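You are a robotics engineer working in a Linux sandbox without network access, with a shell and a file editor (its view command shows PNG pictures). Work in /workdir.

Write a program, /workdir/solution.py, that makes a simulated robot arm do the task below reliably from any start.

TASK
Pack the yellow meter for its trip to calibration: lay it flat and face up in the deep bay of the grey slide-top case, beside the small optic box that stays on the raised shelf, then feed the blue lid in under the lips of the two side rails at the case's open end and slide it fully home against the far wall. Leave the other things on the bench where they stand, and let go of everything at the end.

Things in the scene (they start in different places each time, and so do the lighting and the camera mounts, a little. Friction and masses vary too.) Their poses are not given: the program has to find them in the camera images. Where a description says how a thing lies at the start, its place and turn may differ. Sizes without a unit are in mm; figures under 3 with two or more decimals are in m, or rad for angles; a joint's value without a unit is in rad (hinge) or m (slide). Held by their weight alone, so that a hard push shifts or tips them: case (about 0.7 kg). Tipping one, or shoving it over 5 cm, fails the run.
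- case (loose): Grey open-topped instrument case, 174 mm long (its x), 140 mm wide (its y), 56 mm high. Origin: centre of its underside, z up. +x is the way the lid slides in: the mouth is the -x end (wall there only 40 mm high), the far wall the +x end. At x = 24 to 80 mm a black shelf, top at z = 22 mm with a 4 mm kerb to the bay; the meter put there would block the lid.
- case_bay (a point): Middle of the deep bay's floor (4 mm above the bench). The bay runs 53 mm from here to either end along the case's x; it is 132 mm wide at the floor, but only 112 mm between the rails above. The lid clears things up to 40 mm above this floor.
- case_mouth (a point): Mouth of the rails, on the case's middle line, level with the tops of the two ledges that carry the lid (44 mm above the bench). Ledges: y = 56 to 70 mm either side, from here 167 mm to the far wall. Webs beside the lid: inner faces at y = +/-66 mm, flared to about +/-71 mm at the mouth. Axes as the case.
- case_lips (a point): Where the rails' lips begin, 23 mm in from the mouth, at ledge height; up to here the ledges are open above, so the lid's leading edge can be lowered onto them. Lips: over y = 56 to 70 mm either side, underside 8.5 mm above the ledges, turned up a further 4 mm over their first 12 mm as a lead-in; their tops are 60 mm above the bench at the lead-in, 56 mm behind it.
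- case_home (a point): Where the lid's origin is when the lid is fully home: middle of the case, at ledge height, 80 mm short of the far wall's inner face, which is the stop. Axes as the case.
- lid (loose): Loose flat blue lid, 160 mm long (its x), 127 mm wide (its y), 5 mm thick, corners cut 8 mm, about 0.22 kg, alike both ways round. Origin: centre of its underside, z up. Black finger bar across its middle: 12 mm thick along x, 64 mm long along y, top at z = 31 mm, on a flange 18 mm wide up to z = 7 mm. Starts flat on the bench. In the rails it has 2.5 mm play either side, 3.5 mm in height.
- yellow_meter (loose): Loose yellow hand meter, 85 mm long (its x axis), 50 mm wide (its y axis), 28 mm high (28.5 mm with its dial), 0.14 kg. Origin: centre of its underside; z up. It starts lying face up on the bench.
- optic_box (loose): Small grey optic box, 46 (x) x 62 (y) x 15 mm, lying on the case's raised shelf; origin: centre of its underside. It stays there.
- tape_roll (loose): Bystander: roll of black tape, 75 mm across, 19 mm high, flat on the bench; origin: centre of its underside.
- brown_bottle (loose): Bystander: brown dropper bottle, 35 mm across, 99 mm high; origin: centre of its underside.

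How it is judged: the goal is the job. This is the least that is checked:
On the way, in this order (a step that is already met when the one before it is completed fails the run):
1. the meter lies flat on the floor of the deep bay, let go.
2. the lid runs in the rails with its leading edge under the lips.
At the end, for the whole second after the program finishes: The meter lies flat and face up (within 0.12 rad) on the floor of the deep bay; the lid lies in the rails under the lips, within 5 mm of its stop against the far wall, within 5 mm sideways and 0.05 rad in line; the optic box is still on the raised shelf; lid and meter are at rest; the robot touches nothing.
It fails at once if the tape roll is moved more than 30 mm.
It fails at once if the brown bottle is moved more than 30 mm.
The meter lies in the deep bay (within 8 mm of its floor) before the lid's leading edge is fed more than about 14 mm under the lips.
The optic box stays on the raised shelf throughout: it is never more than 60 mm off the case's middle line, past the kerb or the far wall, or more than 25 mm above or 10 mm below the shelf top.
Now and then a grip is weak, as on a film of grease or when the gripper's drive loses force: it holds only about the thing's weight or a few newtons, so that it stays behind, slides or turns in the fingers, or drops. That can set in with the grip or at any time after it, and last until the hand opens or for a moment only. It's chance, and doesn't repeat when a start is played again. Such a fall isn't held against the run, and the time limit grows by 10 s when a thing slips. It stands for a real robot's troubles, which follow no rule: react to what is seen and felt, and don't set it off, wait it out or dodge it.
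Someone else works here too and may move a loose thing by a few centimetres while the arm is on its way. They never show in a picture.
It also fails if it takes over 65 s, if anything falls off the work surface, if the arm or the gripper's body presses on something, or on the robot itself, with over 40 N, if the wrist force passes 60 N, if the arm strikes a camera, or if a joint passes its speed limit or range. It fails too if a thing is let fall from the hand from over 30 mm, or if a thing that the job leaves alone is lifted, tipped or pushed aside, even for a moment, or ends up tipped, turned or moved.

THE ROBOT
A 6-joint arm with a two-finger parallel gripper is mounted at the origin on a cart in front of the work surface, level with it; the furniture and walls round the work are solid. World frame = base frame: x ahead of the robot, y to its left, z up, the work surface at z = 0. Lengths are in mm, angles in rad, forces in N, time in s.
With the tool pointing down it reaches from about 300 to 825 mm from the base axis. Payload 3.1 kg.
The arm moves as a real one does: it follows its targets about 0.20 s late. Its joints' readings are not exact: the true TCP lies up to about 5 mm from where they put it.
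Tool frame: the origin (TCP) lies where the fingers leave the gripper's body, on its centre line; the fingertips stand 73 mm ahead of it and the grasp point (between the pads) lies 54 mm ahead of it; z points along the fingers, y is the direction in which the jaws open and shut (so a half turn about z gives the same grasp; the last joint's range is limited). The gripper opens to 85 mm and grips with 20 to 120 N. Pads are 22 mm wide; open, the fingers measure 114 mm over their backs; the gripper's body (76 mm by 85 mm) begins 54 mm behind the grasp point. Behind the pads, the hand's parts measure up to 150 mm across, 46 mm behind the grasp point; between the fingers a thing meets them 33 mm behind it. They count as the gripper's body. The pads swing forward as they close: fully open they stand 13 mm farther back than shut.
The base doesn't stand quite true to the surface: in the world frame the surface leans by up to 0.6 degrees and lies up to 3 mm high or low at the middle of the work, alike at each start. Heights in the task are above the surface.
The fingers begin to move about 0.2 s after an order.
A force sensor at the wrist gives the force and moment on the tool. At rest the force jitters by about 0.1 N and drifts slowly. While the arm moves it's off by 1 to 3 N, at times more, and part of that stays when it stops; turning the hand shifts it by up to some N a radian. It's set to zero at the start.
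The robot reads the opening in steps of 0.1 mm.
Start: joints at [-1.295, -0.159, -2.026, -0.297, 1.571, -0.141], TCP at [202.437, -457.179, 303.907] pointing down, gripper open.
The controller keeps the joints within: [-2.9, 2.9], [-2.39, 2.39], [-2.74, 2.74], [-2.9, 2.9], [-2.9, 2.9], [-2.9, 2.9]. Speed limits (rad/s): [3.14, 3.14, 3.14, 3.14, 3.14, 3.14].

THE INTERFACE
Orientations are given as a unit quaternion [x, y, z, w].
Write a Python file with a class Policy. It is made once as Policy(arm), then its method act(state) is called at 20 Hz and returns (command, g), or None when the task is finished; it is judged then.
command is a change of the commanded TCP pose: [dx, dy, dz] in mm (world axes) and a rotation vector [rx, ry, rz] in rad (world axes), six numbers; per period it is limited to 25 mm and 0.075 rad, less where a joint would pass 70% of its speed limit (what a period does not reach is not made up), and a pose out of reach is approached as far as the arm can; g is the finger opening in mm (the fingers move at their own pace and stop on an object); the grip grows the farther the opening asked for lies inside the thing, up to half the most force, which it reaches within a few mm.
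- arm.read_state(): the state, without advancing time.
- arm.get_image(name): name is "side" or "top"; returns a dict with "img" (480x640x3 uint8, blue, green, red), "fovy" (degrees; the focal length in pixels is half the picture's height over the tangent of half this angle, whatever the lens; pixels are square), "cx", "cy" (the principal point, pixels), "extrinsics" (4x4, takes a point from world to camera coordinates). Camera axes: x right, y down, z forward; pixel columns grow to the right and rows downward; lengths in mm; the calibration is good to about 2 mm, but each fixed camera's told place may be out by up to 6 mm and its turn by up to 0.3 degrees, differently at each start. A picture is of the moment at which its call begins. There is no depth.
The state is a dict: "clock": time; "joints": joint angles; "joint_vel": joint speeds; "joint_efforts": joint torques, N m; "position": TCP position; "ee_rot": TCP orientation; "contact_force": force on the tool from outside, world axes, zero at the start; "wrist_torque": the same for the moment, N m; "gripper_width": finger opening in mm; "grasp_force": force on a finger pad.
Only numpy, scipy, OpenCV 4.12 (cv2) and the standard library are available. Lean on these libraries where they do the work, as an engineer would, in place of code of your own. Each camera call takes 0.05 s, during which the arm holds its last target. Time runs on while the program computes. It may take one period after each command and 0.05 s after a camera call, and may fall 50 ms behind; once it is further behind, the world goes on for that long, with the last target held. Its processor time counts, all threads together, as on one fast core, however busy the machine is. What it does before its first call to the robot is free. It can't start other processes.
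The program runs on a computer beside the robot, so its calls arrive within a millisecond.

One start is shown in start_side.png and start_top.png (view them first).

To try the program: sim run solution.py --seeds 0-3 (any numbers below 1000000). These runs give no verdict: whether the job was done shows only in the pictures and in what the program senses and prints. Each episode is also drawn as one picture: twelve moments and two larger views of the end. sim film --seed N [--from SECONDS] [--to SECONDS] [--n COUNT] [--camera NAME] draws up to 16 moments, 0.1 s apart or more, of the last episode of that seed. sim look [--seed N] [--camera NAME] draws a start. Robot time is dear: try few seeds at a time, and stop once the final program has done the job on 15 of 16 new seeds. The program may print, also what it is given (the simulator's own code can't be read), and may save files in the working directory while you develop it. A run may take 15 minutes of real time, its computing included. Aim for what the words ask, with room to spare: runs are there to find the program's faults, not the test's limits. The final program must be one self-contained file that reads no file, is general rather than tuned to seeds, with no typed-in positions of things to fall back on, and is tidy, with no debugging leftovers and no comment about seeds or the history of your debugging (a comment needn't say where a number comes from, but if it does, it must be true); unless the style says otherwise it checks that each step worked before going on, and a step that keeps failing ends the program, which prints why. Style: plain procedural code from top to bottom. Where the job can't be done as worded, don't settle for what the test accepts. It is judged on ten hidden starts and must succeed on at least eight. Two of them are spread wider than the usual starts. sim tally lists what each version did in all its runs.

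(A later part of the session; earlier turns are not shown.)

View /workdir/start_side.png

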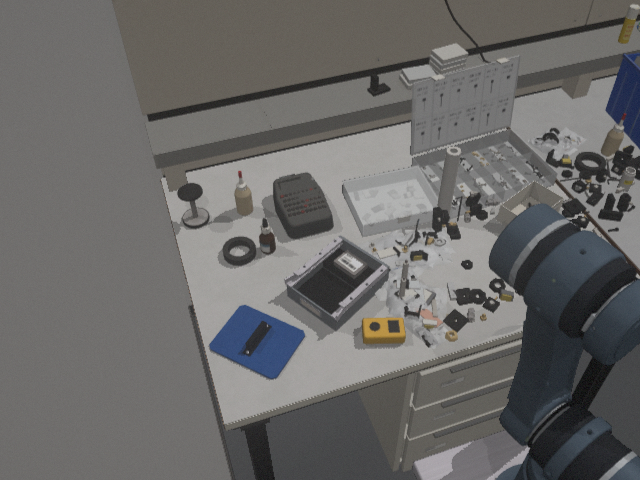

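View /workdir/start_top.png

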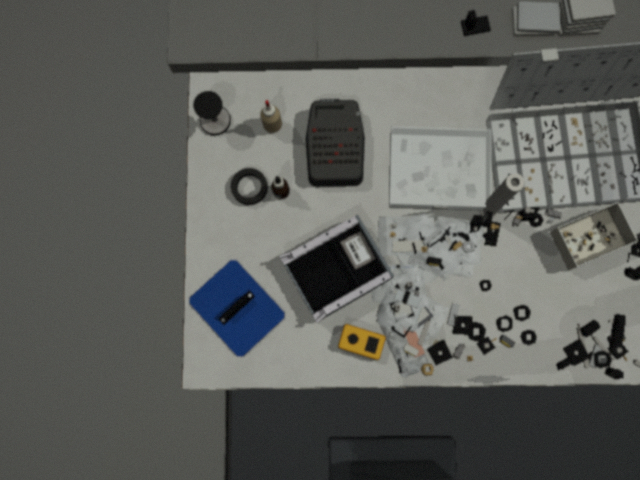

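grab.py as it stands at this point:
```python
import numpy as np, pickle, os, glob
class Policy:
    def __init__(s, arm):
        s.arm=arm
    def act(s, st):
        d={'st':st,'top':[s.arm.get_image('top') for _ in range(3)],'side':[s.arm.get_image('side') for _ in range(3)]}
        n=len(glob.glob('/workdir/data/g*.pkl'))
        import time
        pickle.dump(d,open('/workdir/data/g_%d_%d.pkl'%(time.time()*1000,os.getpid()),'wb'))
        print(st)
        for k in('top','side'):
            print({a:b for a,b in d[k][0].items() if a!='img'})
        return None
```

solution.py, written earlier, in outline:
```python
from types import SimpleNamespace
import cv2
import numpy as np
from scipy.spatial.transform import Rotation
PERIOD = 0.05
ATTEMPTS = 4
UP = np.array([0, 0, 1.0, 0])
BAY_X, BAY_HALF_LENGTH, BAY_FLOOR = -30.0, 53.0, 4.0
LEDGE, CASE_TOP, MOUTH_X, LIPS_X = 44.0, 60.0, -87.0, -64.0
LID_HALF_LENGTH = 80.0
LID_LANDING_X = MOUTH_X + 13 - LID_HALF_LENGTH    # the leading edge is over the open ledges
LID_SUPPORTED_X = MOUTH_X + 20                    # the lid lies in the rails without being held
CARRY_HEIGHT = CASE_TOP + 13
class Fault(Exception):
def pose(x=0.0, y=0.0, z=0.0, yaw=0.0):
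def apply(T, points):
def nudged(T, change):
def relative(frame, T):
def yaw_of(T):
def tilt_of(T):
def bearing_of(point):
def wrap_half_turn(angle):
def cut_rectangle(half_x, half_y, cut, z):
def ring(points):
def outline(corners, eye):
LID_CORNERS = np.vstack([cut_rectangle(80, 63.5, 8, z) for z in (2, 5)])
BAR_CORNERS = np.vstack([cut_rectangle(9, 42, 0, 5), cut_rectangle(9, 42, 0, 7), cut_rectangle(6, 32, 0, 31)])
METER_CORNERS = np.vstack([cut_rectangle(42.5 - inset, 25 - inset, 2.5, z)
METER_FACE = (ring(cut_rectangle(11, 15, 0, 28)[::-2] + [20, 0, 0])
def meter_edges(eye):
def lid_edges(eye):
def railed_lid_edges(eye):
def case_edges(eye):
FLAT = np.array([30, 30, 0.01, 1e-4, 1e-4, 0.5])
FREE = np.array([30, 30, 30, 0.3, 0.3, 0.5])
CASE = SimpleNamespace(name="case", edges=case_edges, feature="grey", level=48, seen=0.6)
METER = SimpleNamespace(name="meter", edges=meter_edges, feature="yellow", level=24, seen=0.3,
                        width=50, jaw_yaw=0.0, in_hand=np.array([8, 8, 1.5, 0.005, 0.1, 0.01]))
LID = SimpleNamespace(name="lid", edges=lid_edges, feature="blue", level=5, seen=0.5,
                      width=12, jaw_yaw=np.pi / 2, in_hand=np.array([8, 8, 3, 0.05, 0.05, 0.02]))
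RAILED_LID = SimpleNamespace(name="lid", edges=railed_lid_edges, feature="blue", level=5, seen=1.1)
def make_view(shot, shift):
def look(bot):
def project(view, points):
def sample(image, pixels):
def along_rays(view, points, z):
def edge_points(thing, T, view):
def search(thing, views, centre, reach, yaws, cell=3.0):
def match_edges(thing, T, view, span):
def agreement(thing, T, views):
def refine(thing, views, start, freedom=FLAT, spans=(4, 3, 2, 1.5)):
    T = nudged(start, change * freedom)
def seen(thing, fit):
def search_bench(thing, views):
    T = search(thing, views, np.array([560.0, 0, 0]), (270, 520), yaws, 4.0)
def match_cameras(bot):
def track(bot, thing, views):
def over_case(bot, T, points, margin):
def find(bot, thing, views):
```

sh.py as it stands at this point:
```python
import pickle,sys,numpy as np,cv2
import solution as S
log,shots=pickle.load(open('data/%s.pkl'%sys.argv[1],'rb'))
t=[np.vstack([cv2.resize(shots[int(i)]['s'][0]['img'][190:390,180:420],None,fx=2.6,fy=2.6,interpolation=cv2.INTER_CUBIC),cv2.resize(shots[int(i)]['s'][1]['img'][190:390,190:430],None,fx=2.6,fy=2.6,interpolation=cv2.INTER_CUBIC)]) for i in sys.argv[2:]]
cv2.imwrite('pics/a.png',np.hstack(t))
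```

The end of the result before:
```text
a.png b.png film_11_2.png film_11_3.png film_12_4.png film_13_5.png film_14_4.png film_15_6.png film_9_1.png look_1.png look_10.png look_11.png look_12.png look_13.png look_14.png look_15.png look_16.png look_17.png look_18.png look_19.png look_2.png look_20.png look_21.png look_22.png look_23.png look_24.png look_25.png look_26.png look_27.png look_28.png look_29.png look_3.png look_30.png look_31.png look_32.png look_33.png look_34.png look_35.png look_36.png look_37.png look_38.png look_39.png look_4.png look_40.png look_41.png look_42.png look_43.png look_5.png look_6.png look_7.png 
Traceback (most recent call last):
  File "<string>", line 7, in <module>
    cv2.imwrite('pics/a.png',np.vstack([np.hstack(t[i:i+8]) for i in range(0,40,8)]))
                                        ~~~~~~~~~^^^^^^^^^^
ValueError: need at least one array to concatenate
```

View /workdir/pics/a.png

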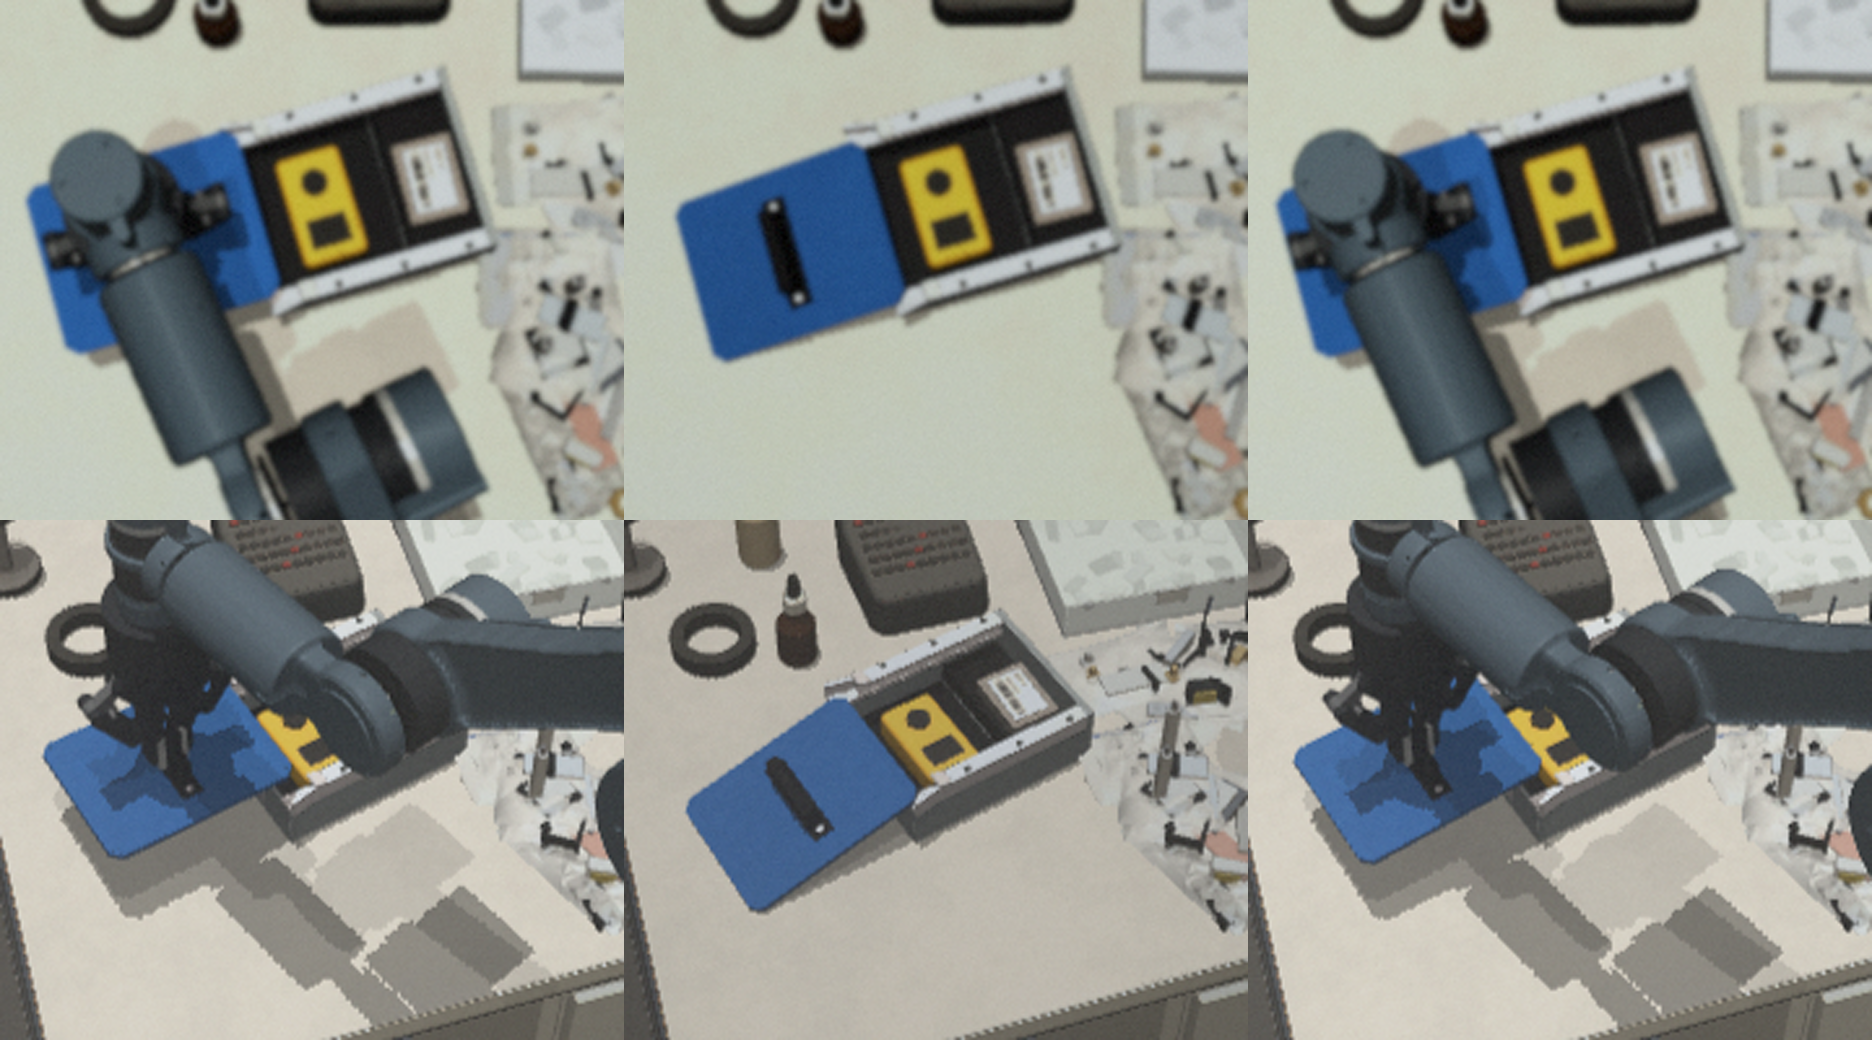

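```bash
cd /workdir; for s in $(seq 100 139); do f=$(sim look --seed $s --camera top | awk '{print $2}'); cp $f data/L$s.png; done; python3 -c "
import cv2,glob,numpy as np
t=[]
for s in range(100,140):
  im=cv2.imread('data/L%d.png'%s)[160:400,170:410].copy(); cv2.putText(im,str(s),(2,14),0,.5,(0,0,255),1); t.append(im)
cv2.imwrite('pics/a.png',np.vstack([np.hstack(t[i:i+8]) for i in range(0,40,8)]))"
```

View /workdir/pics/a.png

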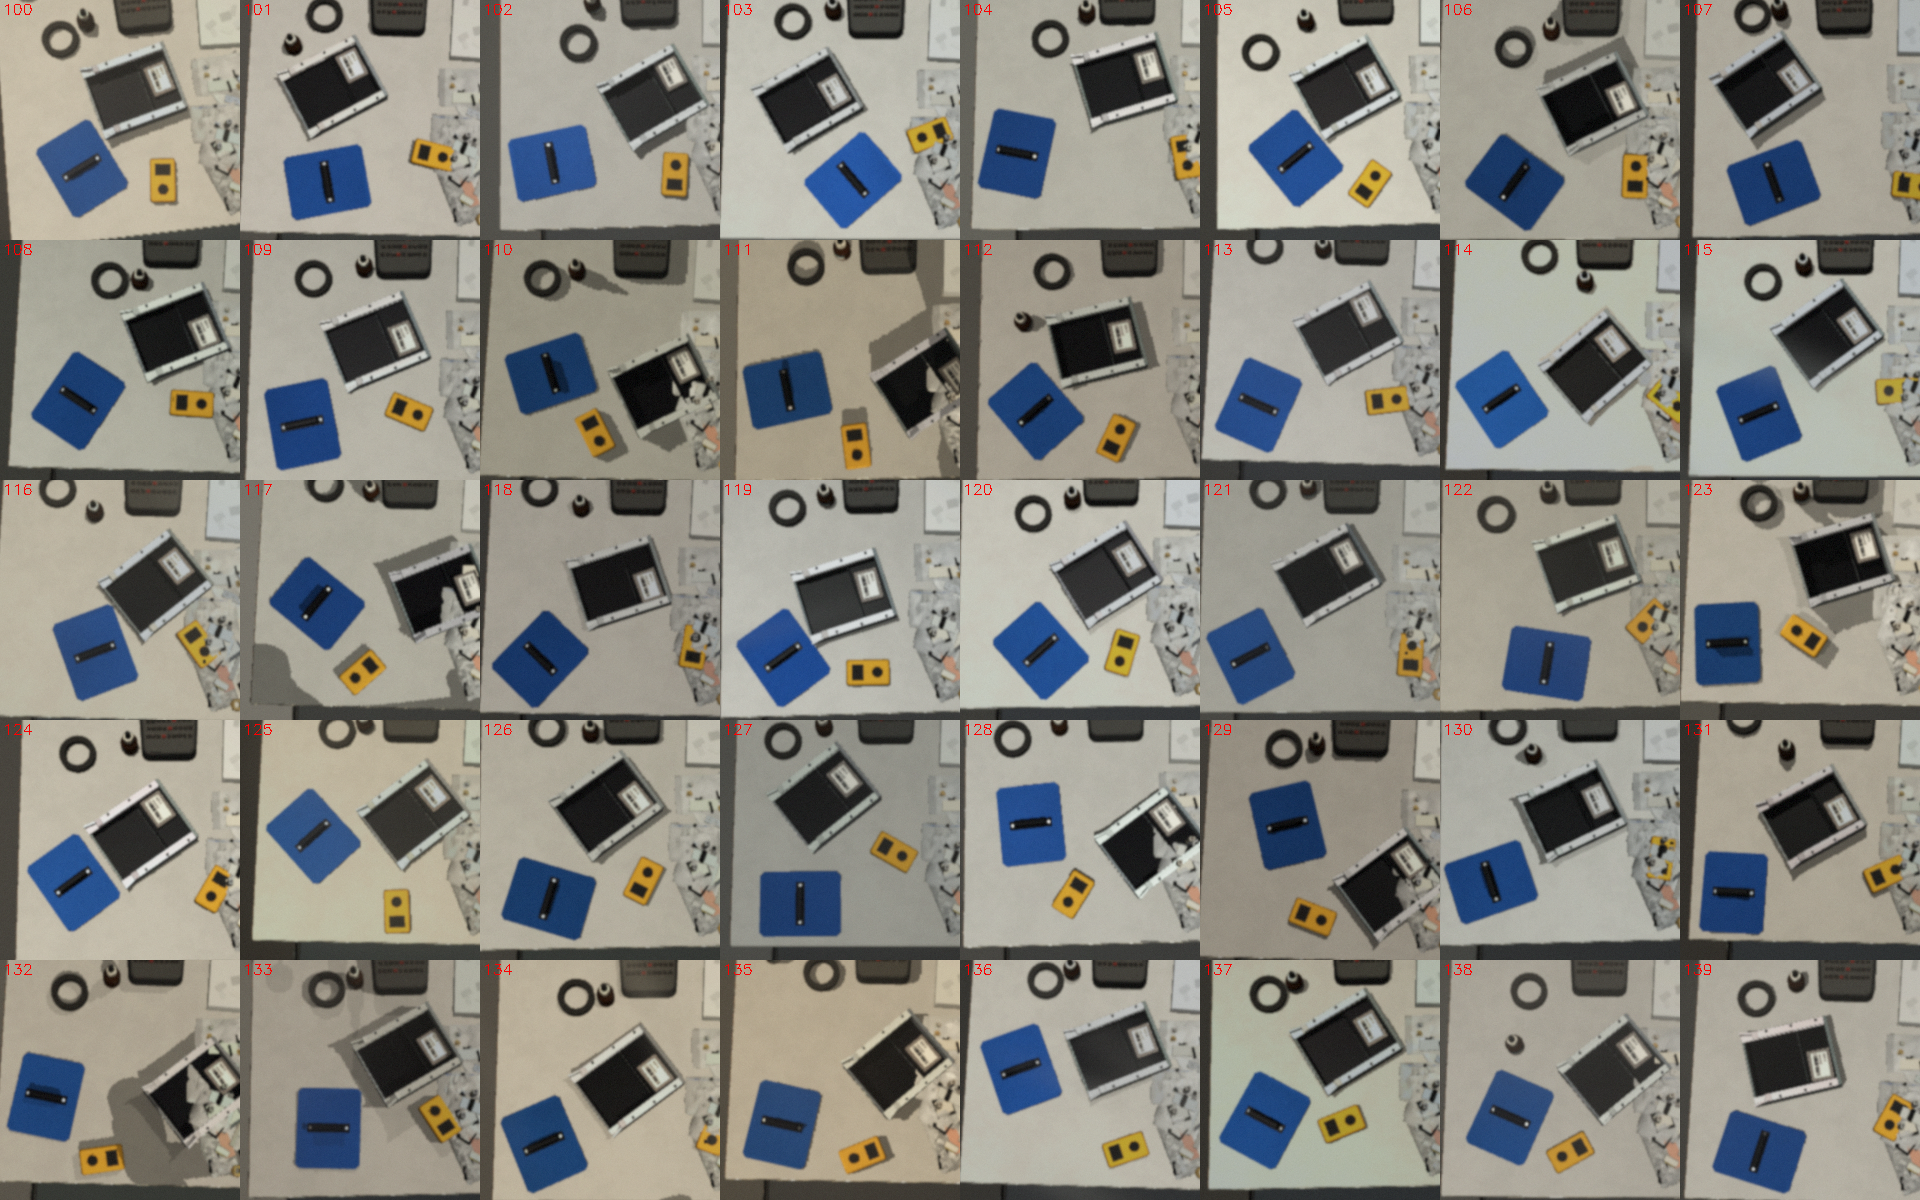

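```bash
cd /workdir; cat > grab.py <<'E'
import pickle
class Policy:
    def __init__(s, arm): s.arm=arm
    def act(s, st):
        pickle.dump({'st':st,'top':[s.arm.get_image('top')],'side':[s.arm.get_image('side')]},open('/workdir/data/last.pkl','wb'))
E
for s in 101 110 111 112 114 117 128 130 132 138; do sim run grab.py --seeds $s >/dev/null; mv data/last.pkl data/h_$s.pkl; done
cat > tp.py <<'E'
import pickle,glob,sys,time,numpy as np,cv2
from types import SimpleNamespace as NS
import solution as S
np.set_printoptions(suppress=True,precision=1)
def draw(shot,view,items,box,s):
    x0,y0,x1,y1=box
    im=cv2.resize(shot['img'][y0:y1,x0:x1],None,fx=s,fy=s,interpolation=cv2.INTER_CUBIC)
    for m,T in items:
        p,n,off,f=S.match_edges(m,T,view,2)
        for q,ok in zip(S.project(view,S.apply(T,p)),f&(abs(off)<1)):
            cv2.circle(im,tuple(np.rint((q-[x0,y0]+.5)*s-.5).astype(int)),1 if s>2.5 else 0,(0,255,0) if ok else (0,0,255),-1)
    return im
def setup(f):
    d=pickle.load(open(f,'rb'))
    bot=S.Policy(NS(get_image=lambda n:d[n][0])).bot
    S.match_cameras(bot); V=S.look(bot)
    return d,bot,V
if __name__=='__main__':
  t=[]
  for f in sorted(glob.glob('data/h_*.pkl')):
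    t0=time.process_time()
    d,bot,V=setup(f)
    it=[(S.CASE,S.track(bot,S.CASE,V)),(S.METER,S.find(bot,S.METER,V)),(S.LID,S.find(bot,S.LID,V))]
    if hasattr(S,'BOTTLE'): it.append((S.BOTTLE,S.find_bottle(bot,V)))
    print(f,bot.camera_shifts[0]/.4,[(T[:2,3],round(S.yaw_of(T),2),[round(float(S.agreement(m,T,[v])),2) for v in V]) for m,T in it].__repr__().replace('array','').replace('np.float64',''),'%.1f'%(time.process_time()-t0), S.relative(it[0][1],it[-1][1])[:2,3])
    t.append(np.vstack([draw(d['top'][0],V[0],it,(180,165,450,385),1.42),draw(d['side'][0],V[1],it,(190,175,460,395),1.42)]))
  cv2.imwrite('pics/a.png',np.vstack([np.hstack(t[:5]),np.hstack(t[5:10])]))
E
OMP_NUM_THREADS=1 python3 tp.py
```

View /workdir/pics/a.png

```text
data/h_101.pkl [ 2.3 -2.7  0. ] [(([619.6, 278.1]), (-1.05), [1.0, 1.0]), (([488.2,  72.8]), (1.35), [0.56, 0.7]), (([430.8, 285.4]), (1.78), [1.0, 0.95])] 1.6 [-100.1 -160.3]
data/h_110.pkl [16.2 -6.1  0. ] [(([506.6,  97.5]), (-1.09), [0.83, 0.8]), (([412. , 228.8]), (0.51), [0.88, 1.0]), (([528. , 322.9]), (1.92), [0.99, 0.93])] 1.6 [-190.5  122.4]
data/h_111.pkl [8.8 0.8 0. ] [(([511.2,  75.9]), (-1.02), [0.68, 0.55]), (([395.3, 217.4]), (0.11), [0.86, 1.0]), (([507.1, 352.2]), (1.76), [1.0, 0.97])] 1.6 [-237.7  140.9]
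data/h_112.pkl [  1.5 -14.    0. ] [(([594.3, 219.8]), (-1.34), [0.97, 0.99]), (([407.6, 184.7]), (2.69), [0.9, 1.0]), (([464. , 344.2]), (0.71), [1.0, 0.96])] 1.6 [-150.9  -98.4]
data/h_114.pkl [ 8.5  6.7 -0. ] [(([526.5, 163.7]), (-0.85), [1.0, 0.99]), (([460.7,  18.1]), (0.88), [0.44, 0.52]), (([461.3, 350.4]), (0.62), [1.0, 0.96])] 1.5 [-183.3   74. ]
data/h_117.pkl [ 0.6 -2.  -0. ] [(([551.5,  82.2]), (-1.17), [0.89, 0.62]), (([393.8, 238.4]), (-0.84), [0.87, 0.99]), (([529.6, 335.4]), (0.91), [1.0, 0.96])] 1.5 [-242.    77.6]
data/h_128.pkl [ 0.4  0.4 -0. ] [(([521.4,  85.9]), (-0.95), [0.98, 0.85]), (([423.6, 242. ]), (-0.56), [0.85, 0.83]), (([565.7, 325.7]), (0.1), [1.0, 0.93])] 1.4 [-169.   175.8]
data/h_130.pkl [-1.8 -8.6 -0. ] [(([584.8, 191.1]), (-1.14), [1.0, 1.0]), (([486.3,  17.9]), (2.93), [0.34, 0.36]), (([450.5, 356. ]), (1.88), [0.99, 0.95])] 1.5 [-205.7  -53.9]
data/h_132.pkl [-10.1   9.7  -0. ] [(([514.3,  56.4]), (-0.88), [0.85, 0.72]), (([376.6, 244.4]), (-1.4), [0.92, 1.0]), (([496.6, 361.6]), (2.97), [1.0, 0.95])] 1.5 [-246.8  180.4]
data/h_138.pkl [-3.3  7.  -0. ] [(([577.2, 118.6]), (-0.88), [0.98, 0.92]), (([414.5, 203.1]), (-1.06), [0.88, 1.0]), (([482.7, 324.1]), (2.74), [1.0, 0.93])] 1.6 [-218.4   58.9]
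```

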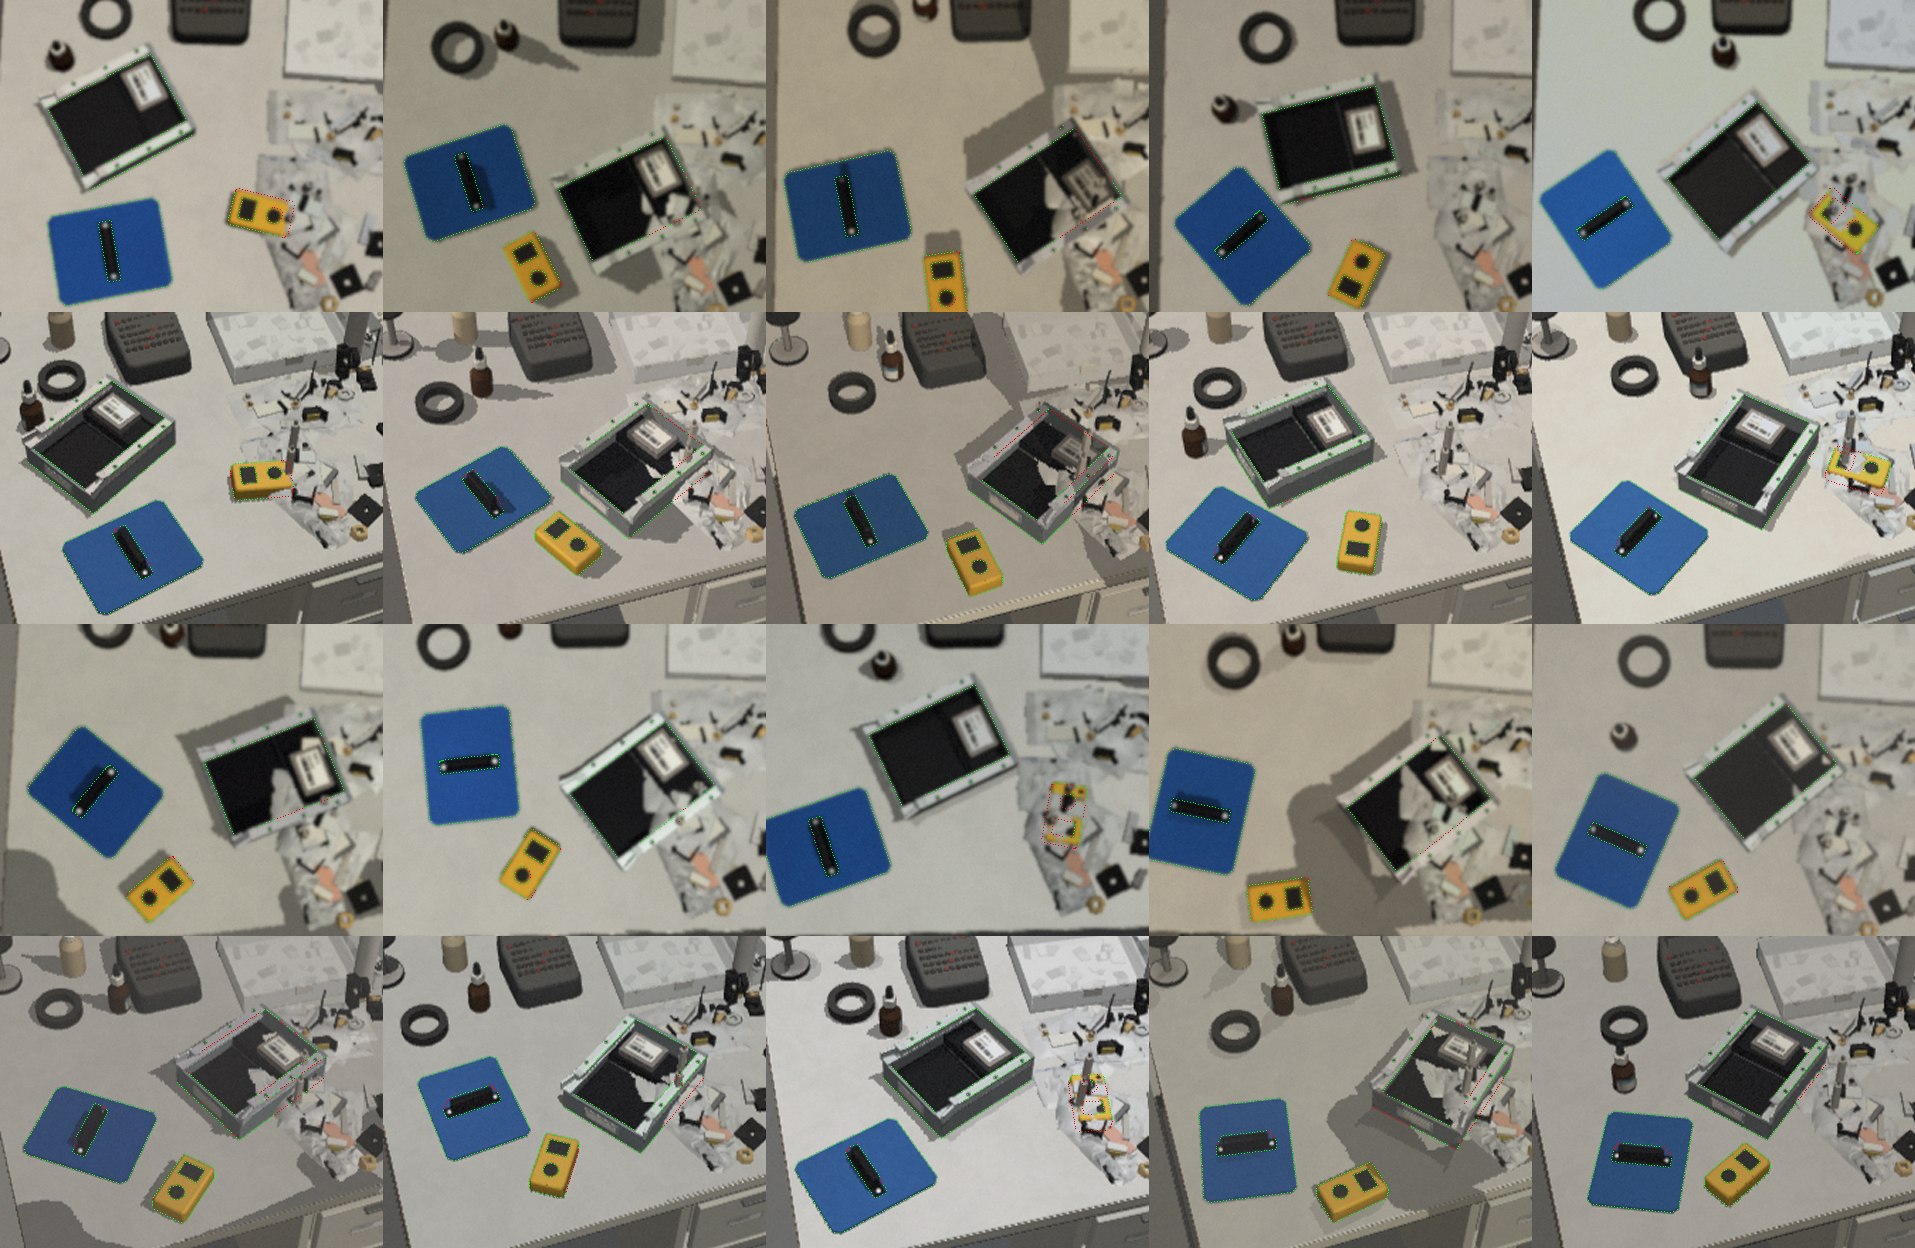

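```bash
cd /workdir; cat > tb.py <<'E'
from tp import *
t=[]
for n,(ut,vt,us,vs) in {112:(1224-1149,110,1196-1149,440-312),101:(61,57,32,412-312),138:(1623-1532,738-624,1623-1532,1075-936),130:(883-766,667-624,890-766,1020-936)}.items():
    d,bot,V=setup('data/h_%d.pkl'%n)
    p=np.array([ut/1.42+180,vt/1.42+165,1]);M=V[0]['matrix'];ray=np.linalg.solve(M[:,:3],p);c=V[0]['eye']+ray*(35-V[0]['eye'][2])/ray[2]
    print(n,c,S.apply(np.linalg.inv(S.track(bot,S.CASE,V)),c))
    r=(c-V[1]['eye'])*[1,1,0];r/=np.linalg.norm(r);s=np.array([r[1],-r[0],0])
    a,z=np.meshgrid(np.arange(-45,45,.2),np.arange(130,-30,-.2));G=c*[1,1,0]+a[...,None]*s+z[...,None]*[0,0,1]
    im=S.sample(d['side'][0]['img'],S.project(V[1],G));im[::50,::4]=255;im[::4,25::50]=255
    x,y=np.meshgrid(np.arange(-45,45,.2),np.arange(-45,45,.2));G=c+np.dstack([-y,-x,0*x])
    t.append(np.vstack([im,S.sample(d['top'][0]['img'],S.project(V[0],G))]))
cv2.imwrite('pics/a.png',np.hstack(t))
E
python3 tb.py
```

View /workdir/pics/a.png

```text
112 [636.6 366.3  35. ] [-133.    74.7   35. ]
101 [701.6 361.9  35. ] [-32.  112.7  35. ]
138 [621.2 316.7  35. ] [-124.   160.6   35. ]
130 [698.3 268.4  35. ] [-23.3 135.3  35. ]
```

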